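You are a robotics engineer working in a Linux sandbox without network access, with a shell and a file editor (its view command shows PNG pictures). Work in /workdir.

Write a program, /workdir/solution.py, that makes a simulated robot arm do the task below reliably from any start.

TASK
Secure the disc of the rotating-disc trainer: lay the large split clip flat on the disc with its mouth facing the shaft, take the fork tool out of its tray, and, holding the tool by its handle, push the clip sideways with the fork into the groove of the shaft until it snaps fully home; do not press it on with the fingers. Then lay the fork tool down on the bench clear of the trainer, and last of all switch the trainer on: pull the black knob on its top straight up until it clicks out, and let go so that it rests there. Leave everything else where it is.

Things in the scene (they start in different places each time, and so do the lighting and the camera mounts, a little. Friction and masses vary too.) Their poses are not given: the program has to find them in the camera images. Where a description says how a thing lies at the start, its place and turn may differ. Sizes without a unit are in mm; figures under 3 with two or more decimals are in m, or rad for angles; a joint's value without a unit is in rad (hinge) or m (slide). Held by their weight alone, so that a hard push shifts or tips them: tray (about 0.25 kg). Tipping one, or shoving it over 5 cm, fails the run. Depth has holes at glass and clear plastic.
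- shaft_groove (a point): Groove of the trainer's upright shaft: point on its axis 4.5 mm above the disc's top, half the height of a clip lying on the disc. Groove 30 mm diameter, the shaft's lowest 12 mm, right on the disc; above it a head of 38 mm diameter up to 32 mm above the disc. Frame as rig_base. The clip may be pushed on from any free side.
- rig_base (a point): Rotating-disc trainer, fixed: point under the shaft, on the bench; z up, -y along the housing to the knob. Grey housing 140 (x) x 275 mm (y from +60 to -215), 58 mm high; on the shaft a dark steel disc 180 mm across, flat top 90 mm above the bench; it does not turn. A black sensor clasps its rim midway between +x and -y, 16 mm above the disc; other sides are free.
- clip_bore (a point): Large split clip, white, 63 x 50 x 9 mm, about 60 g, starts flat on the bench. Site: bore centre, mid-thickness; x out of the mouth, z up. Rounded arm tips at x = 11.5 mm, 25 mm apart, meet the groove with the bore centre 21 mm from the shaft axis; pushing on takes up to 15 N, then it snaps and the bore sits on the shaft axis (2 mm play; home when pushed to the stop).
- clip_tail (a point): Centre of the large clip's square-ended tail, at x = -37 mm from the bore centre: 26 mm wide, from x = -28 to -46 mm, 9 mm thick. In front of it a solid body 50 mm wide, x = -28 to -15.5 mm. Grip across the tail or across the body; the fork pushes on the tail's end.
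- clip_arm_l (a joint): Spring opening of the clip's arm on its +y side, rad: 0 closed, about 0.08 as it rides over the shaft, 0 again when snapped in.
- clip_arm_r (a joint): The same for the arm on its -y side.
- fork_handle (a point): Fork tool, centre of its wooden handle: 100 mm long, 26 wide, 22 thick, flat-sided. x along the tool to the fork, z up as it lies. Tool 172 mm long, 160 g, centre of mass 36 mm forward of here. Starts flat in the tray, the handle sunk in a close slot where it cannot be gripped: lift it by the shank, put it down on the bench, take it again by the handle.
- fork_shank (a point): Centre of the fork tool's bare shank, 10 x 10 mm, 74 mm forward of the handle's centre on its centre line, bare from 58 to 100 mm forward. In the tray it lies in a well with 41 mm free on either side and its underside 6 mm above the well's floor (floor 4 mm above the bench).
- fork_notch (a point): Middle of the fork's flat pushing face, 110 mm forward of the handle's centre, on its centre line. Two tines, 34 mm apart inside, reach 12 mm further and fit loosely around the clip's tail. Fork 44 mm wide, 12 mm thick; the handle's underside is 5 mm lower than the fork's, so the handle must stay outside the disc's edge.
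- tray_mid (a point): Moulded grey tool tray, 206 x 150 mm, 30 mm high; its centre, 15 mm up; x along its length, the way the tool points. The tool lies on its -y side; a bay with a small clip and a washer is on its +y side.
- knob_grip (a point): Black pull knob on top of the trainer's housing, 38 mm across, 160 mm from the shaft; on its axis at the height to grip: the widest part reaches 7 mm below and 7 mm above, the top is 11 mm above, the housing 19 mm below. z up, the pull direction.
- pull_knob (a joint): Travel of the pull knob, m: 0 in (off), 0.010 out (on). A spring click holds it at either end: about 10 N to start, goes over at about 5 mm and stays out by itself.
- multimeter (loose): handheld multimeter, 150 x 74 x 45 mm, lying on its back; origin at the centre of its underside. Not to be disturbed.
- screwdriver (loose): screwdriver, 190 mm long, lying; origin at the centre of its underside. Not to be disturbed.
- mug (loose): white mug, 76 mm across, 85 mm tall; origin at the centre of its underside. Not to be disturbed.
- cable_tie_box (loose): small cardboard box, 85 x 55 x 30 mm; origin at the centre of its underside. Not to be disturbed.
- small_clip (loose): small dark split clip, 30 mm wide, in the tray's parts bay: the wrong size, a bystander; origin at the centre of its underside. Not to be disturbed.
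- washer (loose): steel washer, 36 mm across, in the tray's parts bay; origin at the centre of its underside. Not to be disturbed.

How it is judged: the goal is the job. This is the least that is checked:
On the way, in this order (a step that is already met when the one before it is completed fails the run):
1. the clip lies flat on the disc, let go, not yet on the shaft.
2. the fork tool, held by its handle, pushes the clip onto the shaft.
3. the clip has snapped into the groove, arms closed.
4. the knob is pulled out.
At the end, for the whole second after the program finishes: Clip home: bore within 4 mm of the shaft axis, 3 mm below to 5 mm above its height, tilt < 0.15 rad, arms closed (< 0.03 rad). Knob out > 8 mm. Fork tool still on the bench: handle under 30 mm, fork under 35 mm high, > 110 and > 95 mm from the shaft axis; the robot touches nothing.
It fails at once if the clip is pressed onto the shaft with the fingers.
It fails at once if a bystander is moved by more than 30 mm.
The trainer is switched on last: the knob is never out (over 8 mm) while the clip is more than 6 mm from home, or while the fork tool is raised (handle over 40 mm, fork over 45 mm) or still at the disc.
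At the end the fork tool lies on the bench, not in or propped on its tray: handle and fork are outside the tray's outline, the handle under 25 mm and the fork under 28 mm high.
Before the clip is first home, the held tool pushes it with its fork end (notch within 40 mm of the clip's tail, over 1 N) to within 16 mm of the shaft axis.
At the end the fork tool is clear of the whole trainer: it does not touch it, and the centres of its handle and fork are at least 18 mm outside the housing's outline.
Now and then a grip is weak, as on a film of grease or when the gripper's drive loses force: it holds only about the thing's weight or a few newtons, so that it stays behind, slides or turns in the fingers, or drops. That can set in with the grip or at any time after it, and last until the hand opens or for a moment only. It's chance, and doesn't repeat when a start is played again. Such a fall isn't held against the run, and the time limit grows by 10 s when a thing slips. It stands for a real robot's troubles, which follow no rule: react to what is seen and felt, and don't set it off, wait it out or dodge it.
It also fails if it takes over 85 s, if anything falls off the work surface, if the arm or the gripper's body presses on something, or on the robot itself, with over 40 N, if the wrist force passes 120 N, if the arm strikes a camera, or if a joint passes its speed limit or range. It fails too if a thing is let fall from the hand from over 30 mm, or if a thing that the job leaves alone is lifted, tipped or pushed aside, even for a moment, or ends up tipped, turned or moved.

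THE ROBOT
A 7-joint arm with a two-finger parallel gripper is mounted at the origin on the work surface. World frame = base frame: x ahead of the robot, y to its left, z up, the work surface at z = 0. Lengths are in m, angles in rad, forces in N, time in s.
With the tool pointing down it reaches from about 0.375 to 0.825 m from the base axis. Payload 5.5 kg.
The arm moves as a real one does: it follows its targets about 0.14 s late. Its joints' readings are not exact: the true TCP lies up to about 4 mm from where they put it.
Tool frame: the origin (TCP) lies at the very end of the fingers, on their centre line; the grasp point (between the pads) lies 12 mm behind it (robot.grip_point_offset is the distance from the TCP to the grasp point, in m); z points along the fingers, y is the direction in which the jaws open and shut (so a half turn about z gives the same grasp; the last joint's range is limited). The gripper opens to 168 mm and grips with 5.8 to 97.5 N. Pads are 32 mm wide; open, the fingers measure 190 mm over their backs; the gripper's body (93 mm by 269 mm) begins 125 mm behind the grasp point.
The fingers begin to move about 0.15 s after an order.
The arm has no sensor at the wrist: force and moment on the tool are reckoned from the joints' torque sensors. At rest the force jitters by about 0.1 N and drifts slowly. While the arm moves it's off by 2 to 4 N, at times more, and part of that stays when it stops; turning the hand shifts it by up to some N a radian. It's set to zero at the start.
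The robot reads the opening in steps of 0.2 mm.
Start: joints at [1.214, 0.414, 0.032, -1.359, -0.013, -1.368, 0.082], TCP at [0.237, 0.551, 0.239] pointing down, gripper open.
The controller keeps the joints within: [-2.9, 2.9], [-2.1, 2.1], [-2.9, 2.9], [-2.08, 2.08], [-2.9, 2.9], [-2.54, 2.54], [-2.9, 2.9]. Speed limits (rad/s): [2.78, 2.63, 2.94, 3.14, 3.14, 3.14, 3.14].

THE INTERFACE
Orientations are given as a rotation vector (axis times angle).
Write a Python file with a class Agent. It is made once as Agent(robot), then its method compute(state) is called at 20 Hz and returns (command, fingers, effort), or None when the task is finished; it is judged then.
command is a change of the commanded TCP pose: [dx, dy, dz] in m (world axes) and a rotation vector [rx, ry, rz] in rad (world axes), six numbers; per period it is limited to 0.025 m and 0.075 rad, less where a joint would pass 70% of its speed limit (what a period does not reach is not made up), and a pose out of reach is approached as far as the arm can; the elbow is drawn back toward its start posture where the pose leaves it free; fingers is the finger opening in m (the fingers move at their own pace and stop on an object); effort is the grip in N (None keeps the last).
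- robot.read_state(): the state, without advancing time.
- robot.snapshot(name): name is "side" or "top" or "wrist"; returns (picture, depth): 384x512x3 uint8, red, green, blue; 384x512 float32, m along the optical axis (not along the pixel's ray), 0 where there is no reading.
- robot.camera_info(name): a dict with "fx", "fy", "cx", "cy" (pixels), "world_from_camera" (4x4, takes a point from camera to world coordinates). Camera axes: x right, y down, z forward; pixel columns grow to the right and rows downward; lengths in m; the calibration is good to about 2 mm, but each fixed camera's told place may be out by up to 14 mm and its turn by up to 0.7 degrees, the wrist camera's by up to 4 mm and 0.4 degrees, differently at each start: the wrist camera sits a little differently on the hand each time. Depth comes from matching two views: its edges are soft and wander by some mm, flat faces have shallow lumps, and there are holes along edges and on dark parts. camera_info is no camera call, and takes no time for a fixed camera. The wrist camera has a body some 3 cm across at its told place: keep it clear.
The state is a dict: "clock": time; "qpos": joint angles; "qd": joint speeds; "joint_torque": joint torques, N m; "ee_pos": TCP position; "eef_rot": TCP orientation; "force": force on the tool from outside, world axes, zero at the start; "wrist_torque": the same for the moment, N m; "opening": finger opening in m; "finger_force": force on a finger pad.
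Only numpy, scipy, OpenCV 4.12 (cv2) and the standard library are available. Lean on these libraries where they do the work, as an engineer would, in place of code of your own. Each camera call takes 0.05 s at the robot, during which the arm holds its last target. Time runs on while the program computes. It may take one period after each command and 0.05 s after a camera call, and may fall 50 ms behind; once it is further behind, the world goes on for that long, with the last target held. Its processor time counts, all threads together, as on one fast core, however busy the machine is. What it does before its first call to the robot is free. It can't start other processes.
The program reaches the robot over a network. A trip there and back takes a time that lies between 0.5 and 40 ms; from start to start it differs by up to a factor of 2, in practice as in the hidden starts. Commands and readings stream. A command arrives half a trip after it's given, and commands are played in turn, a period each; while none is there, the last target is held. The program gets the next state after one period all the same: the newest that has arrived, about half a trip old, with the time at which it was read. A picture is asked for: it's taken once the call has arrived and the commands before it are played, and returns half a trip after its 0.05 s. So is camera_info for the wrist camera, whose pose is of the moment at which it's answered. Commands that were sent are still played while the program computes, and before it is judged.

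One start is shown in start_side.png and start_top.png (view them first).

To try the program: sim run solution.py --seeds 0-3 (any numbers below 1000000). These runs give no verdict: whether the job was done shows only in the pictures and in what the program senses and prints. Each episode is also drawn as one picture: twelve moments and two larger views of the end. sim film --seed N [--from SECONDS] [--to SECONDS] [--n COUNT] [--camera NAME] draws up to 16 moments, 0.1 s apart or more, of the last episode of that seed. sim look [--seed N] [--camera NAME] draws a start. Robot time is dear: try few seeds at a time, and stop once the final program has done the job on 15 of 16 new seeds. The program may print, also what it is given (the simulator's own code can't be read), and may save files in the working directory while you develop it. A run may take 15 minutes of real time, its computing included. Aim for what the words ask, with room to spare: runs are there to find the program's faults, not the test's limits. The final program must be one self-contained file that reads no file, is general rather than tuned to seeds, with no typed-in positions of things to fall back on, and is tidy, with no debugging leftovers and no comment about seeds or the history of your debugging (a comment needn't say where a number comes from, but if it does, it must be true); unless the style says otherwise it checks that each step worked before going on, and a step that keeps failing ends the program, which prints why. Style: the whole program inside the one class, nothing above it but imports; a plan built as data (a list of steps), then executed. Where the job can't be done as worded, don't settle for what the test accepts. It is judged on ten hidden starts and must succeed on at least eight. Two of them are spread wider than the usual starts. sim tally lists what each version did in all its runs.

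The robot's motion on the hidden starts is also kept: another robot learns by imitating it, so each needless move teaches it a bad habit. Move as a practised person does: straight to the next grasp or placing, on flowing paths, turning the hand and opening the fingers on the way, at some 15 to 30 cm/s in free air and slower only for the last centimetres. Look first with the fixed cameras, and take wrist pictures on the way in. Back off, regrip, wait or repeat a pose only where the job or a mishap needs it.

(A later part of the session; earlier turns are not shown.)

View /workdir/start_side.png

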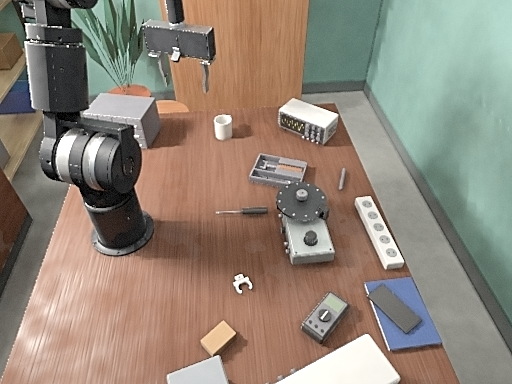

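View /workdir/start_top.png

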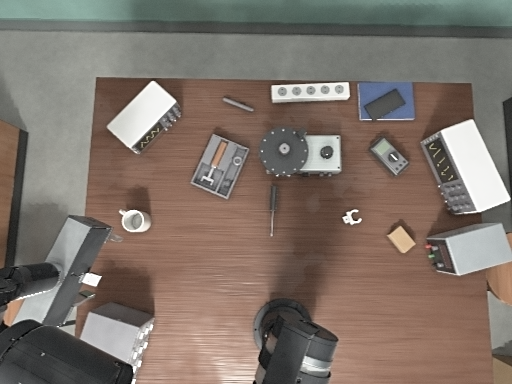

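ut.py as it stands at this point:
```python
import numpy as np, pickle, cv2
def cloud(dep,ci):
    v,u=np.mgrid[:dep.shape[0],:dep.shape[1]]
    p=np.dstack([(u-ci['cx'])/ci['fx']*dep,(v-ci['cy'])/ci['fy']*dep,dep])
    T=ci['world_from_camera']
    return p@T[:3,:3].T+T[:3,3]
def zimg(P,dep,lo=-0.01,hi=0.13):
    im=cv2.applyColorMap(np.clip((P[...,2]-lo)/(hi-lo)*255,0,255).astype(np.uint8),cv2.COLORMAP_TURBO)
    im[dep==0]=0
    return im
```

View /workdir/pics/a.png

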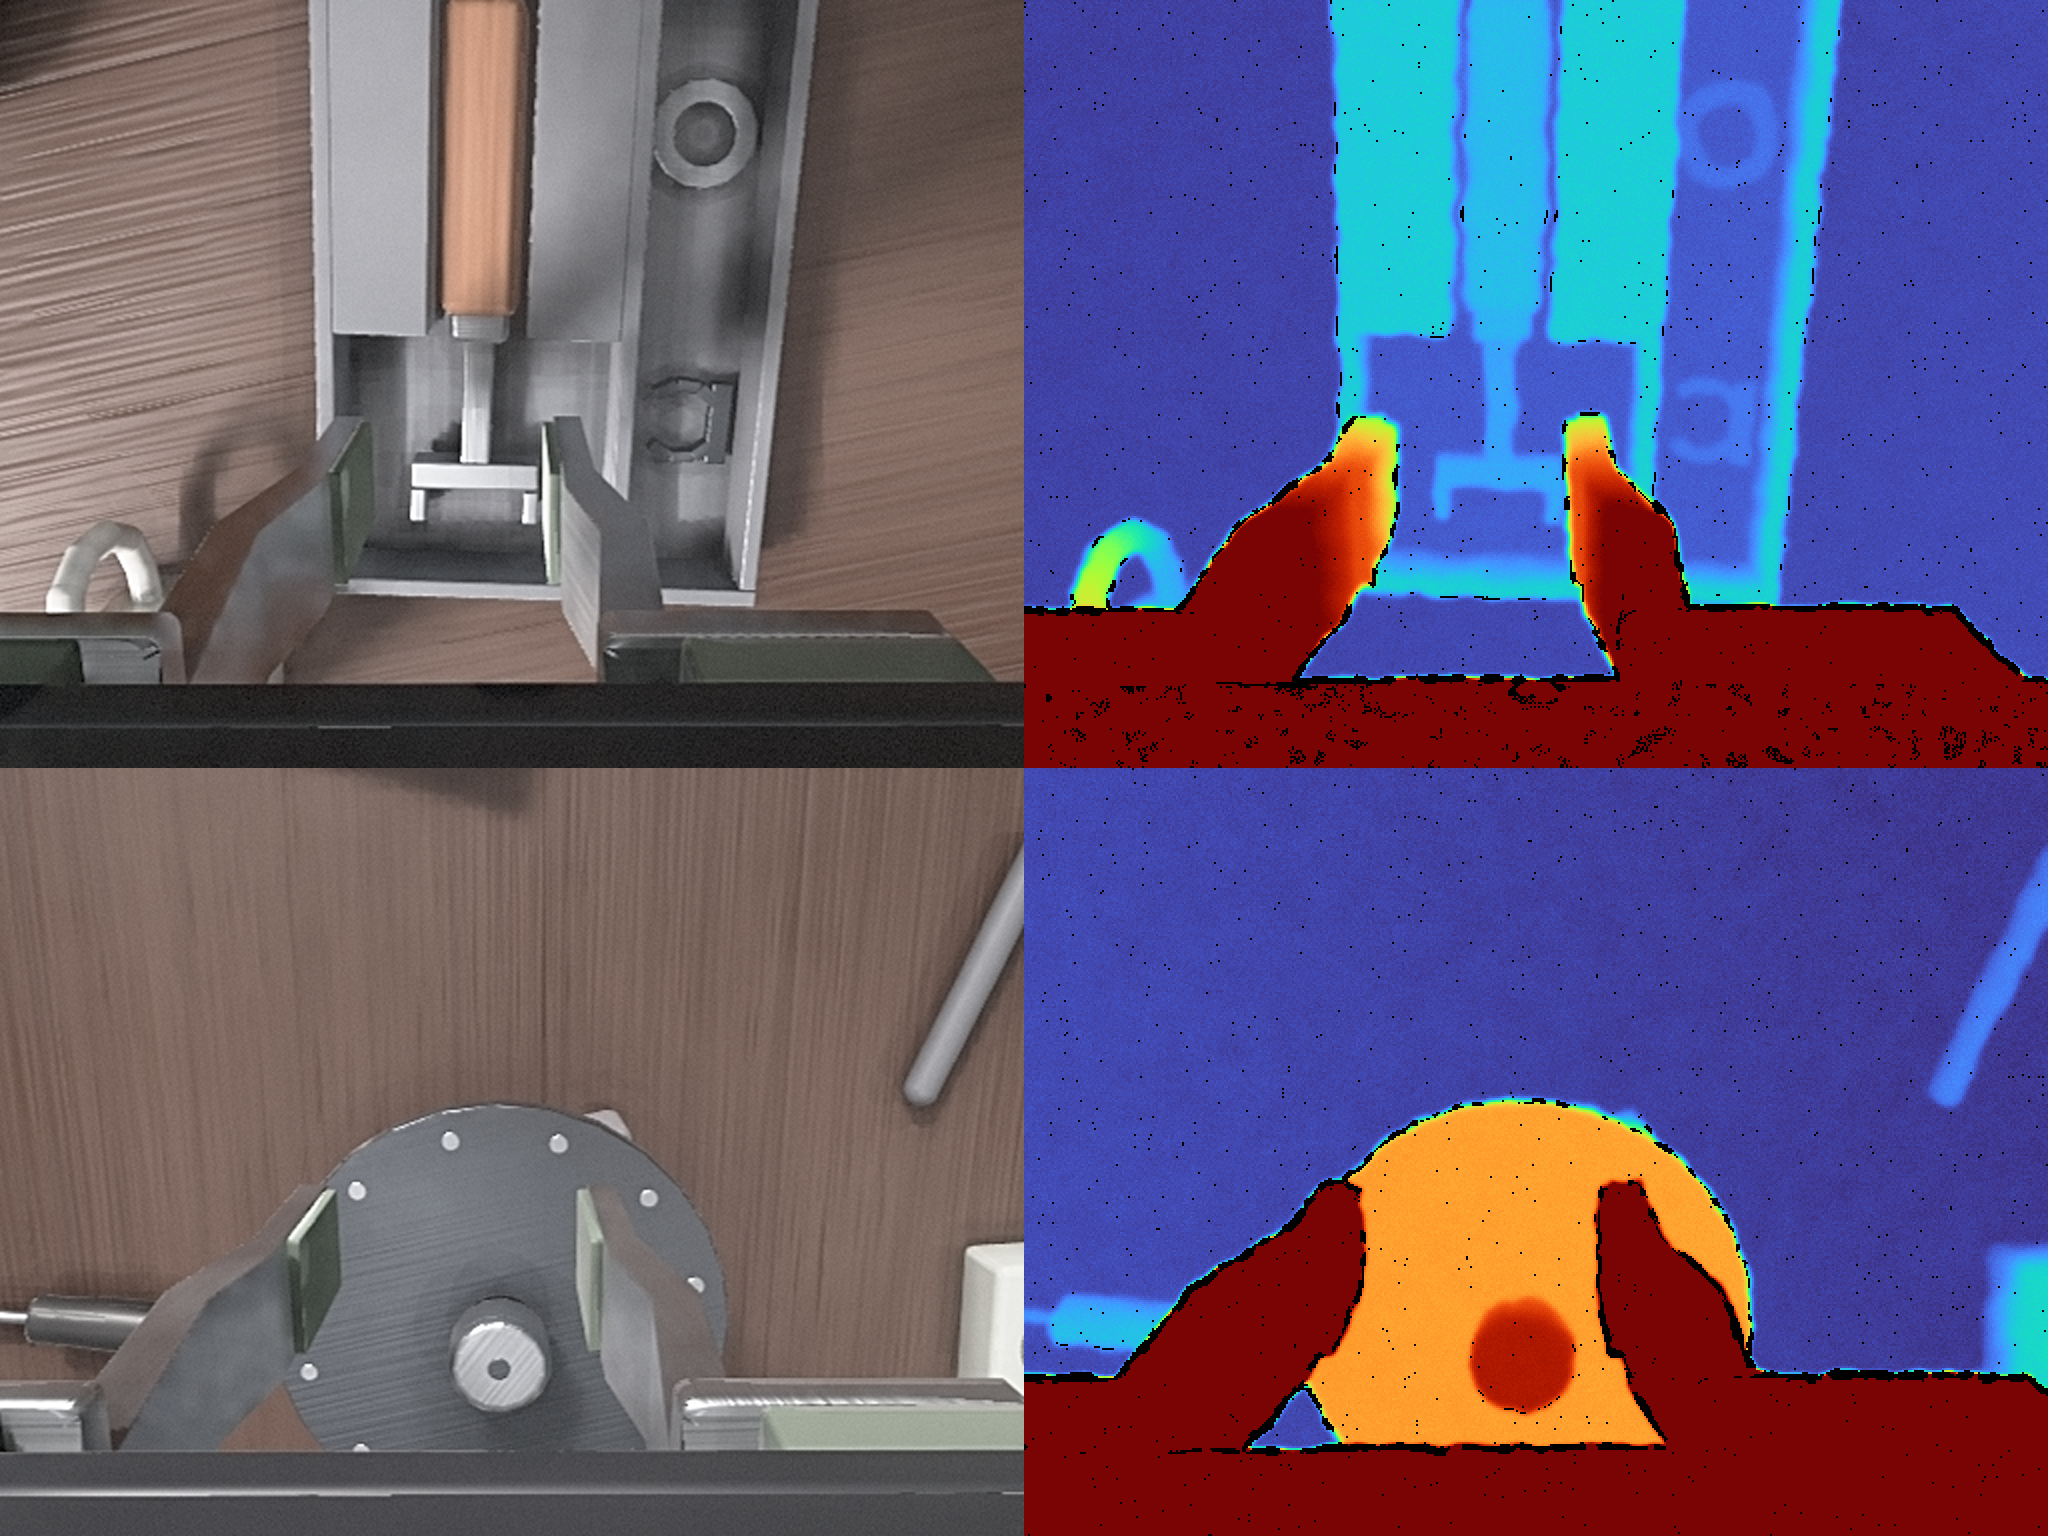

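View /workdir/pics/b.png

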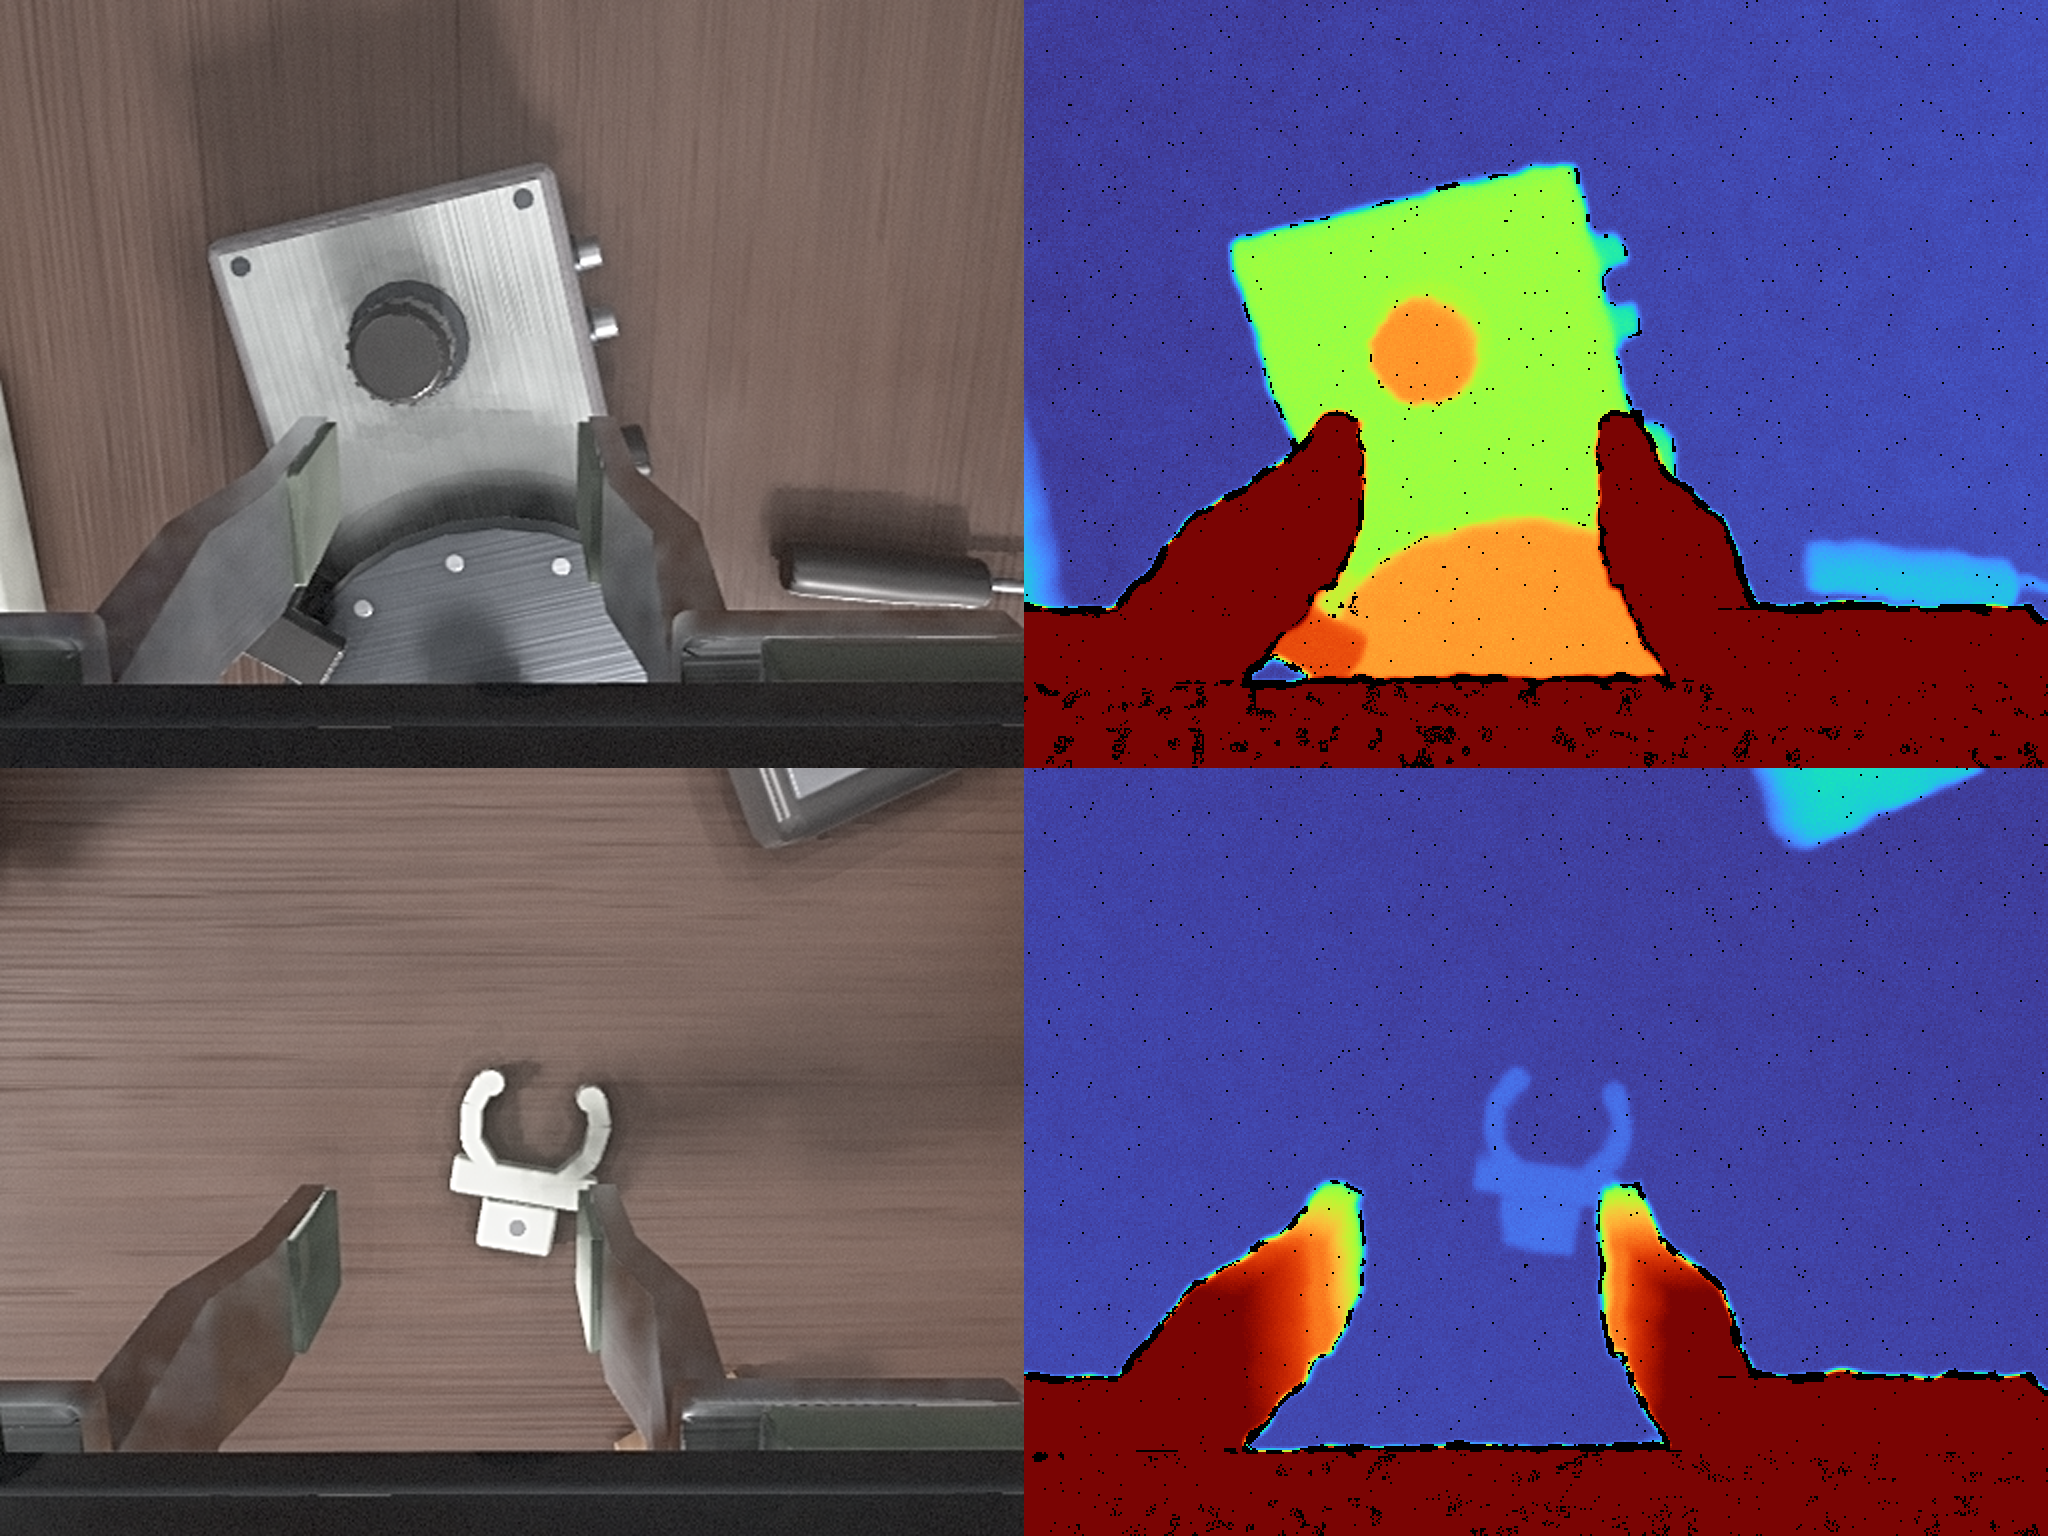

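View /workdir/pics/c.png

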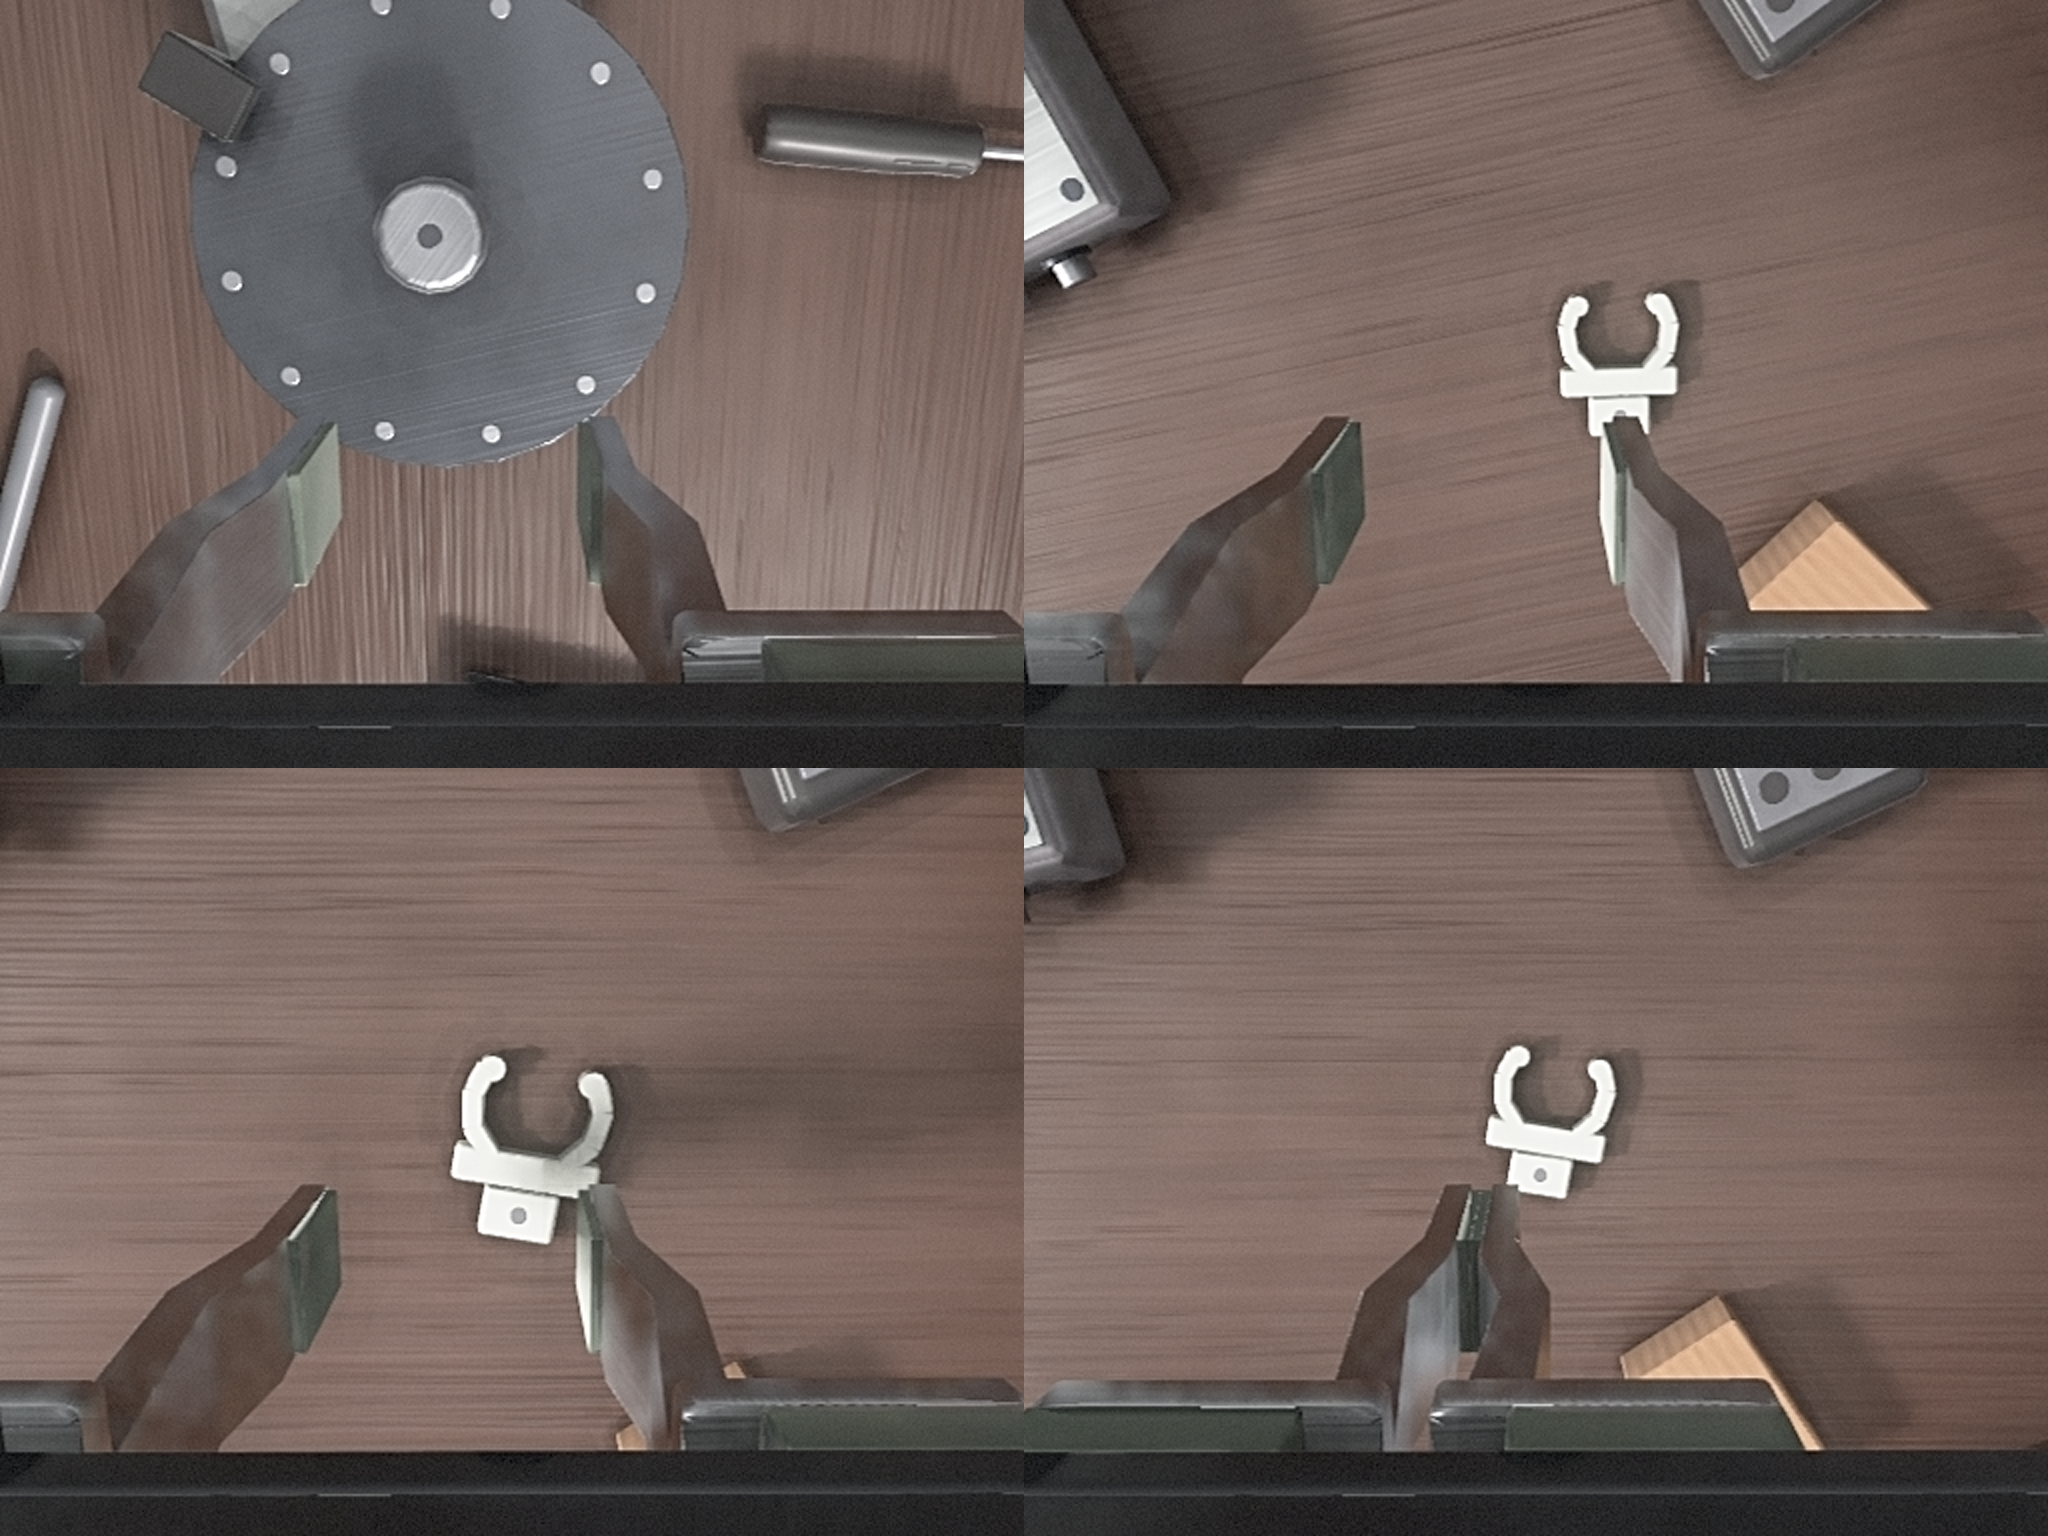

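```bash
cd /workdir; cat >> ut.py <<'E'
from scipy.spatial.transform import Rotation as R
def Tof(st):
    T=np.eye(4);T[:3,:3]=R.from_rotvec(st['eef_rot']).as_matrix();T[:3,3]=st['ee_pos'];return T
E
cat > v4.py <<'E'
from ut import *
rows=[]
for k in range(8):
    d=pickle.load(open(f'data/start{k}.pkl','rb'))
    st=d['st'];(im,dep),ci=d['wrist']
    X=np.linalg.inv(Tof(st))@ci['world_from_camera']
    P=cloud(dep,dict(ci,world_from_camera=X))
    m=(dep>0)&(P[...,2]<0.02)&(P[...,2]>-0.13)
    p=P[m]*1000
    a=np.zeros((500,1000,3),np.uint8)
    for s,c in((1,(0,255,0)),(-1,(0,0,255))):
        q=p[p[:,1]*s>0]
        for (u,v) in zip((np.abs(q[:,1])-70)*6,(q[:,2]+70)*6):
            if 0<=u<330 and 0<=v<500:a[int(v),int(u)]|=np.array(c,np.uint8)
        for (u,v) in zip((q[:,0]+30)*6+340,(q[:,2]+70)*6):
            if 340<=u<700 and 0<=v<500:a[int(v),int(u)]|=np.array(c,np.uint8)
    a[420]=90;a[:,84]=90;a[:,340+180]=90;a[:,340+180+96]=90;a[:,340+180-96]=90
    rows.append(a[:,:680])
    W=cloud(dep,ci);b=W[(dep>0)&(np.abs(W[...,2])<0.012)]
    for _ in range(3):
        c=np.linalg.lstsq(np.c_[b[:,:2]-st['ee_pos'][:2],np.ones(len(b))],b[:,2],rcond=None)[0]
        r=b[:,2]-np.c_[b[:,:2]-st['ee_pos'][:2],np.ones(len(b))]@c;b=b[np.abs(r)<0.003]
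    print(k,np.degrees(c[:2]).round(2),round(c[2]*1000,1),r.std())
cv2.imwrite('pics/a.png',np.vstack([np.hstack(rows[:3]),np.hstack(rows[3:6])]))
log,pics=pickle.load(open('data/probe.pkl','rb'))
for p in pics:
    dep=p[1][1];st=p[3];W=cloud(dep,p[2]);b=W[(dep>0)&(np.abs(W[...,2])<0.008)]
    for _ in range(3):
        c=np.linalg.lstsq(np.c_[b[:,:2]-st['ee_pos'][:2],np.ones(len(b))],b[:,2],rcond=None)[0]
        r=b[:,2]-np.c_[b[:,:2]-st['ee_pos'][:2],np.ones(len(b))]@c;b=b[np.abs(r)<0.002]
    print(p[0],np.degrees(c[:2]).round(2),round(c[2]*1000,1),r.std().round(5), np.median(W[...,2][(np.abs(W[...,2]-.09)<.006)]) if 'disc' in p[0] else '')
def ortho(im,ci,c,yaw,z,half,res):
    g=np.arange(-half,half,res);X,Y=np.meshgrid(g,-g)
    w=np.dstack([c[0]+X*np.cos(yaw)-Y*np.sin(yaw),c[1]+X*np.sin(yaw)+Y*np.cos(yaw),np.full_like(X,z)])
    T=ci['world_from_camera'];q=(w-T[:3,3])@T[:3,:3]
    return cv2.remap(im,(q[...,0]/q[...,2]*ci['fx']+ci['cx']).astype('f'),(q[...,1]/q[...,2]*ci['fy']+ci['cy']).astype('f'),cv2.INTER_CUBIC)
p=pics[12];W=cloud(p[1][1],p[2]);m=p[1][0].min(2)>220;c=np.median(W[m],0);print(c)
a=ortho(p[1][0][...,::-1],p[2],c,np.radians(-7.5),c[2],0.05,0.0001)
p=pics[1];W=cloud(p[1][1],p[2]);c=W[150,240];print(c)
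p=pics[2];W=cloud(p[1][1],p[2]);c=W[190,239];print(c)
b=ortho(p[1][0][...,::-1],p[2],c,np.radians(167),c[2],0.05,0.0001)
for x in(a,b):x[::100]=(0,255,0);x[:,::100]=(0,255,0)
cv2.imwrite('pics/b.png',np.hstack([a,b]))
E
python3 v4.py
```

View /workdir/pics/a.png

View /workdir/pics/b.png

```text
0 [-0.17 -0.43] 0.0 0.0009412783231960983
1 [-0.25 -0.41] -1.2 0.0009410677435623437
2 [ 0.1  -0.44] -3.5 0.0009371301017142003
3 [-0.38 -0.29] -0.0 0.0009299626075055763
4 [-0.16 -0.48] -6.5 0.0009503968709504875
5 [-0.02 -0.36] -3.6 0.0009380229096417656
6 [-0.09 -0.62] -0.0 0.0009326875599207883
7 [-0.23 -0.44] 0.9 0.0009394373259682935
start [-0.15 -0.42] 0.1 0.00082 
tray [-0.36 -0.24] 0.0 0.0007 
tray2 [-0.33 -0.21] 0.3 0.00064 
mid [-0.43 -0.09] 0.1 0.00079 
disc [-0.44 -0.13] -0.7 0.00078 0.08932586265356884
disc2 [-0.42 -0.  ] -0.1 0.00078 0.08958280670095548
knob [-0.41  0.13] -0.1 0.00078 
mov [-0.42  0.2 ] -1.3 0.00075 
clip [-0.36  0.21] -0.3 0.00075 
clip2 [-0.4   0.21] -0.3 0.0007 
mov [-0.55  0.26] -1.1 0.0007 
mov [-0.38  0.23] -0.1 0.0007 
closed [-0.37  0.21] -0.1 0.00075 
[ 0.49327283 -0.3344553   0.00849647]
[0.53347876 0.40345882 0.02423059]
[0.51441318 0.4052308  0.02042366]
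```

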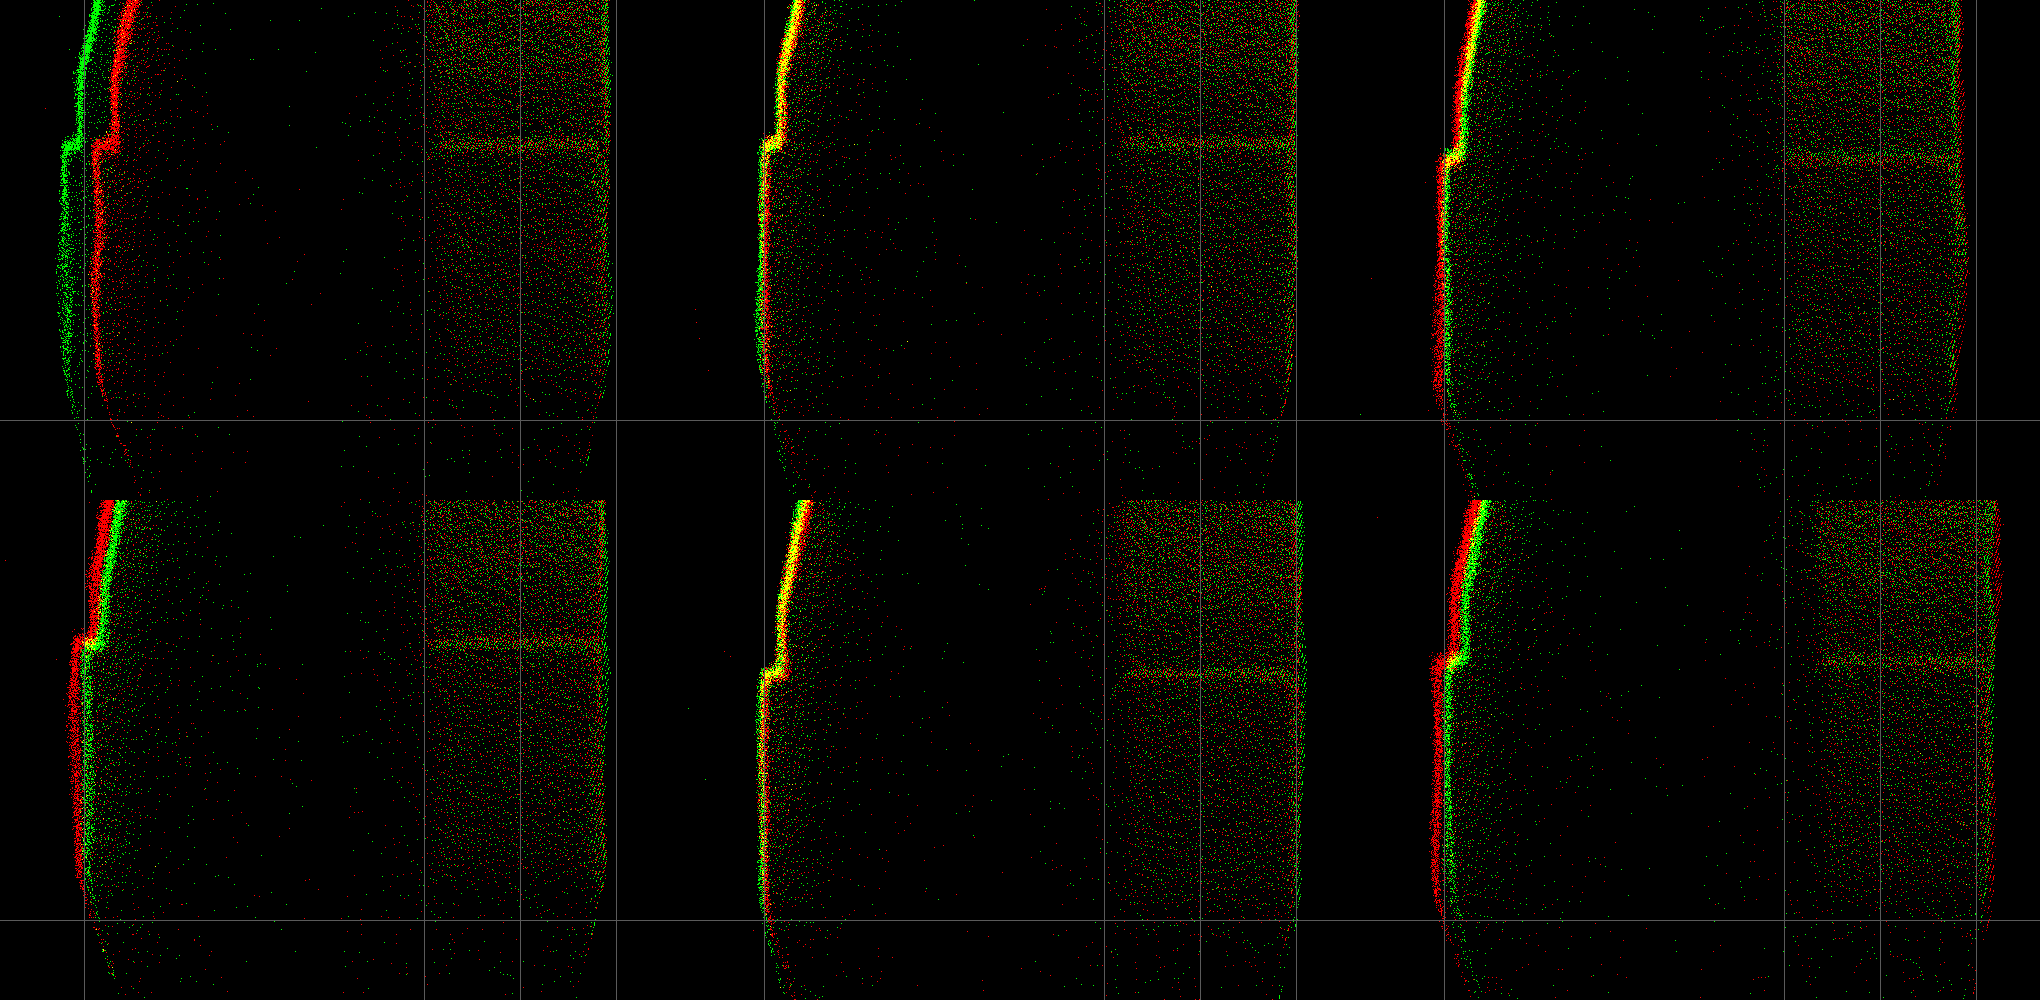

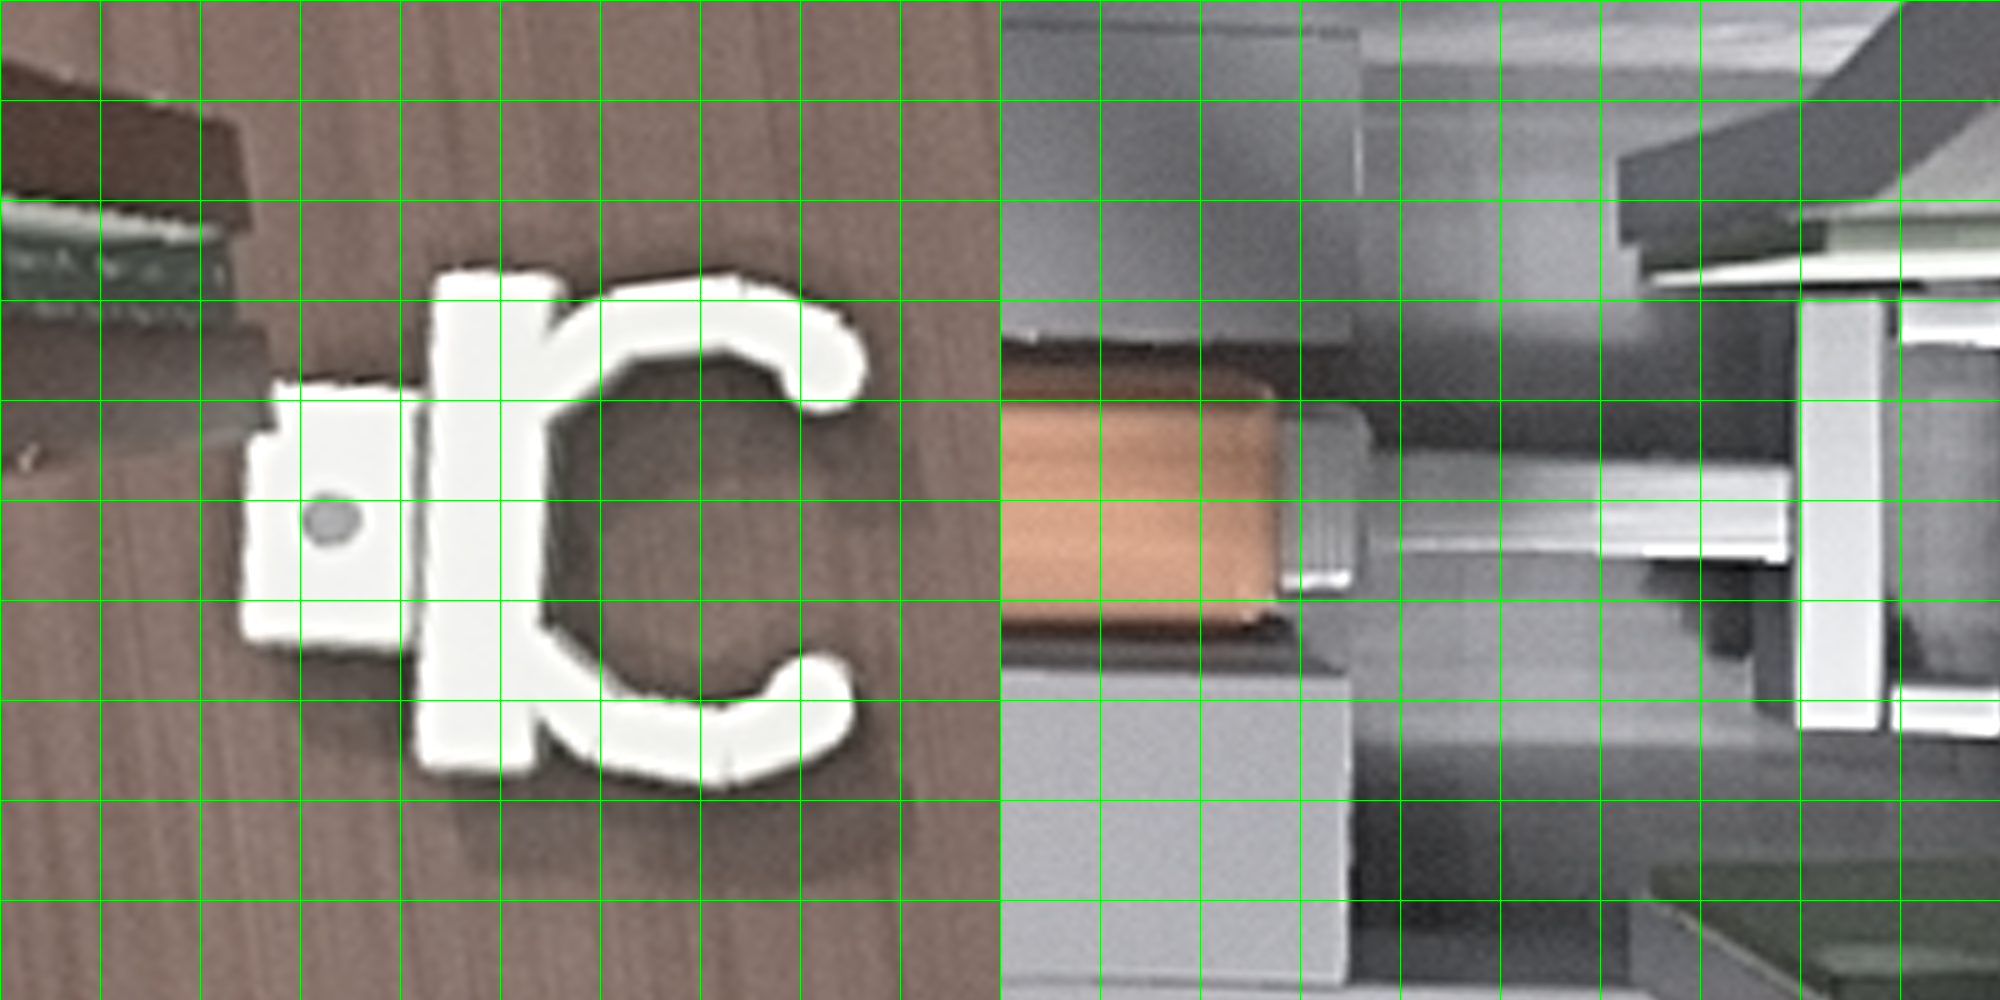

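```bash
cd /workdir; cat > v5.py <<'E'
from ut import *
log,pics=pickle.load(open('data/probe.pkl','rb'))
for st,p,r in log:
    if 15.3<st['clock']<19.2: print(round(st['clock'],3),(p*1000).round(1),(st['ee_pos']*1000).round(1),st['force'].round(1),st['wrist_torque'].round(2))
print([(round(s['clock'],2),round(s['opening']*1000,1)) for s,_,_ in log[:30]])
X=np.linalg.inv(Tof(pics[0][3]))@pics[0][2]['world_from_camera']
def dot(p,T):
    W=cloud(p[1][1],dict(p[2],world_from_camera=T@X));m=(p[1][0].min(2)>200)&(np.abs(W[...,2]-.008)<.004)&(p[1][1]>0)&(np.linalg.norm(W[...,:2]-[.495,-.334],axis=2)<.05)
    q=W[m];return np.percentile(q[:,0],99.5)*1000,np.percentile(q[:,1],99.5)*1000
for i in (7,8,9,10,11,12):
    p=pics[i];print(p[0],np.round(dot(p,Tof(p[4])),1),np.round(dot(p,Tof(p[5])),1),np.round(dot(p,Tof(p[6])),1),p[4]['clock'],p[5]['clock'])
E
python3 v5.py
```

```text
15.35 [ 534.4 -247.   129.5] [ 554.7 -209.9  135. ] [-4.   2.3  0.5] [ 0.04  0.09 -0.19]
15.4 [ 529.6 -254.9  128.5] [ 549.5 -218.4  134. ] [-4.9  3.1 -0.2] [ 0.11  0.13 -0.19]
15.45 [ 525.  -262.5  127.5] [ 544.4 -226.9  132.9] [-4.6  1.4 -0.2] [ 0.06  0.12 -0.22]
15.5 [ 520.6 -269.8  126.6] [ 539.3 -235.2  131.8] [-3.2  1.5 -0.8] [ 0.09  0.13 -0.12]
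15.55 [ 516.4 -276.7  125.6] [ 534.3 -243.4  130.8] [-5.2  2.2 -0.2] [ 0.05  0.14 -0.16]
15.6 [ 512.4 -283.2  124.8] [ 529.4 -251.3  129.7] [-4.5  1.   0. ] [ 0.02  0.13 -0.16]
15.65 [ 508.7 -289.3  124. ] [ 524.8 -259.   128.7] [-4.   1.8 -0.4] [ 0.06  0.14 -0.09]
15.7 [ 505.3 -294.9  123.3] [ 520.3 -266.4  127.8] [-5.3  0.6  0.3] [-0.01  0.12 -0.2 ]
15.75 [ 502.2 -300.   122.6] [ 516.  -273.4  126.9] [-4.5  1.8  0.3] [ 0.02  0.09 -0.08]
15.8 [ 499.4 -304.6  122. ] [ 511.9 -280.   126. ] [-4.1  0.8  0. ] [-0.    0.11 -0.08]
15.85 [ 496.9 -308.6  121.5] [ 508.1 -286.3  125.2] [-4.5  1.   0. ] [ 0.01  0.12 -0.08]
16.017 [ 494.8 -312.1  121. ] [ 498.3 -302.   123.1] [-5.1 -0.5  1.1] [-0.15  0.08 -0.09]
16.067 [ 493.1 -314.9  120.7] [ 497.1 -303.9  122.9] [-3.9  0.4  0.2] [ 0.    0.1  -0.08]
16.117 [ 491.8 -317.1  120.4] [ 496.3 -305.4  122.6] [-2.5  0.9 -0.4] [ 0.07  0.08 -0.05]
16.167 [ 490.8 -318.7  120.2] [ 495.3 -307.3  122.4] [-3.2  1.9  0.3] [0.09 0.03 0.02]
16.217 [ 490.2 -319.7  120. ] [ 493.8 -309.8  122.1] [-3.2  1.3  0.9] [ 0.04 -0.02 -0.01]
16.267 [ 490. -320.  120.] [ 492.3 -312.4  121.9] [-4.   1.9 -0.7] [0.06 0.15 0.06]
16.317 [ 490. -320.  120.] [ 490.8 -314.9  121.8] [-3.   0.7  0.1] [-0.01  0.09  0.04]
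16.367 [ 490. -320.  120.] [ 489.7 -316.8  121.8] [-4.  -0.9  0.1] [-0.07  0.14 -0.09]
16.417 [ 490. -320.  120.] [ 489.5 -318.   121.8] [-3.6 -0.7  0.6] [-0.07  0.1  -0.06]
16.467 [ 490. -320.  120.] [ 489.8 -318.3  121.8] [-3.1  0.9 -0. ] [ 0.07  0.04 -0.05]
16.517 [ 490. -320.  120.] [ 490.  -318.7  121.8] [-3.   1.5  0.2] [ 0.11  0.   -0.  ]
16.567 [ 490. -320.  120.] [ 489.5 -319.6  121.9] [-3.5  0.6 -0.1] [ 0.03  0.09 -0.06]
16.617 [ 490. -320.  120.] [ 488.8 -320.3  121.8] [-3.6  1.1  0.7] [0.02 0.07 0.03]
16.667 [ 490. -320.  120.] [ 488.1 -320.5  121.5] [-4.3  0.8  0.9] [-0.01  0.05 -0.02]
16.717 [ 490. -320.  120.] [ 487.7 -320.4  121. ] [-4.4  0.4  0.8] [-0.01  0.08 -0.05]
16.767 [ 490. -320.  120.] [ 487.7 -320.2  120.6] [-4.   0.3  0.3] [ 0.02  0.09 -0.06]
16.817 [ 490.  -320.   118.3] [ 488.2 -319.9  120.4] [-4.1  0.1  0.3] [ 0.01  0.09 -0.11]
16.983 [ 490.  -320.   113.3] [ 489.6 -319.6  120.3] [-4.2  0.2  0.2] [ 0.02  0.09 -0.09]
17.033 [ 490.  -320.   105.6] [ 489.8 -319.6  120.3] [-3.9  0.2  0.7] [ 0.02  0.08 -0.07]
17.083 [ 490.  -320.    95.8] [ 490.4 -319.8  120. ] [-4.3  0.6  0.6] [ 0.06  0.17 -0.07]
17.133 [ 490. -320.   85.] [ 492.  -320.7  118.9] [-4.4  1.6  2.4] [0.05 0.06 0.01]
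17.183 [ 490.  -320.    74.2] [ 493.9 -321.8  115.9] [-3.1  1.3  2.7] [0.01 0.01 0.03]
17.233 [ 490.  -320.    64.4] [ 494.5 -322.3  109.7] [-2.7  0.1  2.7] [-0.03  0.02 -0.04]
17.283 [ 490.  -320.    56.7] [ 494.  -322.1  100.9] [-3.  -0.1  2. ] [-0.01  0.02 -0.07]
17.333 [ 490.  -320.    51.7] [ 493.2 -321.6   90.6] [-3.3  0.4 -0.1] [ 0.05  0.12 -0.04]
17.383 [ 490. -320.   50.] [ 492.3 -321.1   79.9] [-3.5  0.1 -0.5] [ 0.02  0.1  -0.1 ]
17.433 [ 490. -320.   50.] [ 491.6 -320.6   69.8] [-3.4  0.1 -0.8] [ 0.01  0.05 -0.08]
17.483 [ 490. -320.   50.] [ 490.8 -320.1   61.3] [-2.9  0.4 -1.9] [ 0.01  0.07 -0.04]
17.533 [ 490. -320.   50.] [ 490.  -319.6   55.1] [-3.4  0.8 -2. ] [ 0.03  0.09 -0.02]
17.583 [ 490. -320.   50.] [ 489.6 -319.3   51.6] [-3.1  1.  -1.6] [0.04 0.08 0.01]
17.633 [ 490. -320.   50.] [ 489.7 -319.4   50.4] [-3.6  1.1 -1. ] [ 0.04  0.1  -0.01]
17.683 [ 490. -320.   50.] [ 490.2 -319.8   50.4] [-3.1  0.6 -0.1] [ 0.01  0.07 -0.03]
17.733 [ 490. -320.   50.] [ 490.4 -319.9   50.4] [-3.3  1.2 -0.1] [0.06 0.09 0.02]
17.783 [ 490. -320.   50.] [ 490.5 -319.9   50.5] [-3.4  1.6 -0. ] [0.06 0.08 0.04]
17.833 [ 490. -320.   50.] [ 490.4 -319.9   50.5] [-3.4  1.7  0.2] [0.05 0.08 0.06]
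17.883 [ 490. -320.   50.] [ 490.3 -319.8   50.5] [-3.3  1.5  0.1] [0.04 0.07 0.06]
17.933 [ 489. -320.   50.] [ 490.2 -319.8   50.6] [-3.6  1.6  0.3] [0.06 0.08 0.04]
18.1 [ 486.2 -320.    50. ] [ 489.7 -319.6   50.7] [-3.7  1.2 -0. ] [0.06 0.09 0.02]
18.15 [ 481.8 -320.    50. ] [ 489.7 -319.5   50.7] [-3.5  1.   0.2] [ 0.04  0.09 -0.02]
18.2 [ 476.2 -320.    50. ] [ 489.7 -319.6   50.7] [-3.5  0.9  0.4] [ 0.06  0.09 -0.05]
18.25 [ 470. -320.   50.] [ 489.5 -319.9   50.5] [-1.8  0.3  0.6] [-0.03 -0.07 -0.02]
18.3 [ 463.8 -320.    50. ] [ 487.5 -319.7   49.7] [-1.  -0.5  0.2] [-0.03 -0.11 -0.07]
18.458 [ 458.2 -320.    50. ] [ 473.  -317.5   49.1] [-5.3  0.2 -1. ] [ 0.07  0.33 -0.12]
18.508 [ 453.8 -320.    50. ] [ 470.9 -317.9   50.1] [-4.   0.8 -0.3] [ 0.06  0.21 -0.04]
18.558 [ 451. -320.   50.] [ 469.5 -318.4   50.7] [-1.7  0.1 -0.1] [ 0.02 -0.01 -0.04]
18.608 [ 450. -320.   50.] [ 466.5 -318.6   50.8] [-1.2  0.8  0.2] [ 0.03 -0.09  0.01]
18.658 [ 450. -320.   50.] [ 461.6 -318.6   50.6] [-1.7 -0.1  0.2] [ 0.03  0.02 -0.07]
18.708 [ 450. -320.   50.] [ 456.5 -318.8   50.5] [-3.5 -0.1 -0.6] [ 0.04  0.2  -0.09]
18.758 [ 450. -320.   50.] [ 452.6 -319.3   50.7] [-3.7  0.  -0.8] [ 0.04  0.26 -0.05]
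18.808 [ 450. -320.   50.] [ 450.6 -319.8   51. ] [-3.7  0.5 -0.4] [ 0.04  0.25 -0.02]
18.858 [ 450. -320.   50.] [ 450.2 -320.2   51.3] [-3.   0.1  0.2] [ 0.03  0.11 -0.05]
18.908 [ 450. -320.   50.] [ 450.2 -320.5   51.3] [-2.6 -0.4 -0. ] [-0.02  0.06 -0.09]
18.958 [ 450. -320.   50.] [ 450.1 -320.6   51.3] [-2.5 -0.5  0.2] [ 0.01  0.05 -0.1 ]
19.008 [ 450. -320.   50.] [ 449.9 -320.8   51.3] [-2.6 -0.6  0.1] [ 0.01  0.06 -0.11]
19.058 [ 450. -320.   50.] [ 449.5 -321.    51.4] [-2.7 -0.7 -0.3] [ 0.02  0.11 -0.12]
19.108 [ 450. -320.   50.] [ 449.2 -321.3   51.4] [-2.8 -0.8 -0.3] [-0.    0.12 -0.11]
19.158 [ 451. -320.   50.] [ 449.  -321.3   51.5] [-3.1 -0.7 -0. ] [-0.02  0.09 -0.11]
[(0.0, 167.7), (0.15, 167.7), (0.2, 167.7), (0.25, 167.7), (0.3, 166.8), (0.35, 160.3), (0.4, 150.8), (0.45, 140.4), (0.5, 129.6), (0.55, 118.7), (0.6, 107.9), (0.65, 96.9), (0.7, 86.0), (0.75, 75.0), (0.8, 64.1), (0.85, 55.1), (0.9, 51.8), (0.95, 50.6), (1.0, 50.3), (1.05, 50.1), (1.1, 50.1), (1.15, 49.9), (1.2, 49.9), (1.25, 49.9), (1.3, 49.9), (1.35, 49.9), (1.4, 49.9), (1.45, 49.9), (1.5, 49.9), (1.55, 49.9)]
mov [ 531.1 -308.4] [ 527.5 -318.7] [ 526.2 -322. ] 15.85 15.9333
clip [ 528.6 -312.7] [ 529.6 -312.4] [ 529.9 -312.3] 16.8167 16.9
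clip2 [ 529.8 -312.4] [ 529.5 -312.3] [ 529.4 -312.3] 17.9333 18.0167
mov [ 532.2 -313.2] [ 525.5 -311.9] [ 521.9 -311.3] 18.3 18.375
mov [ 527.  -312.4] [ 534.1 -313.1] [ 537.1 -313.5] 19.4083 19.4917
closed [ 528.9 -312.4] [ 529.2 -312.5] [ 529.4 -312.5] 21.275 21.3583
```

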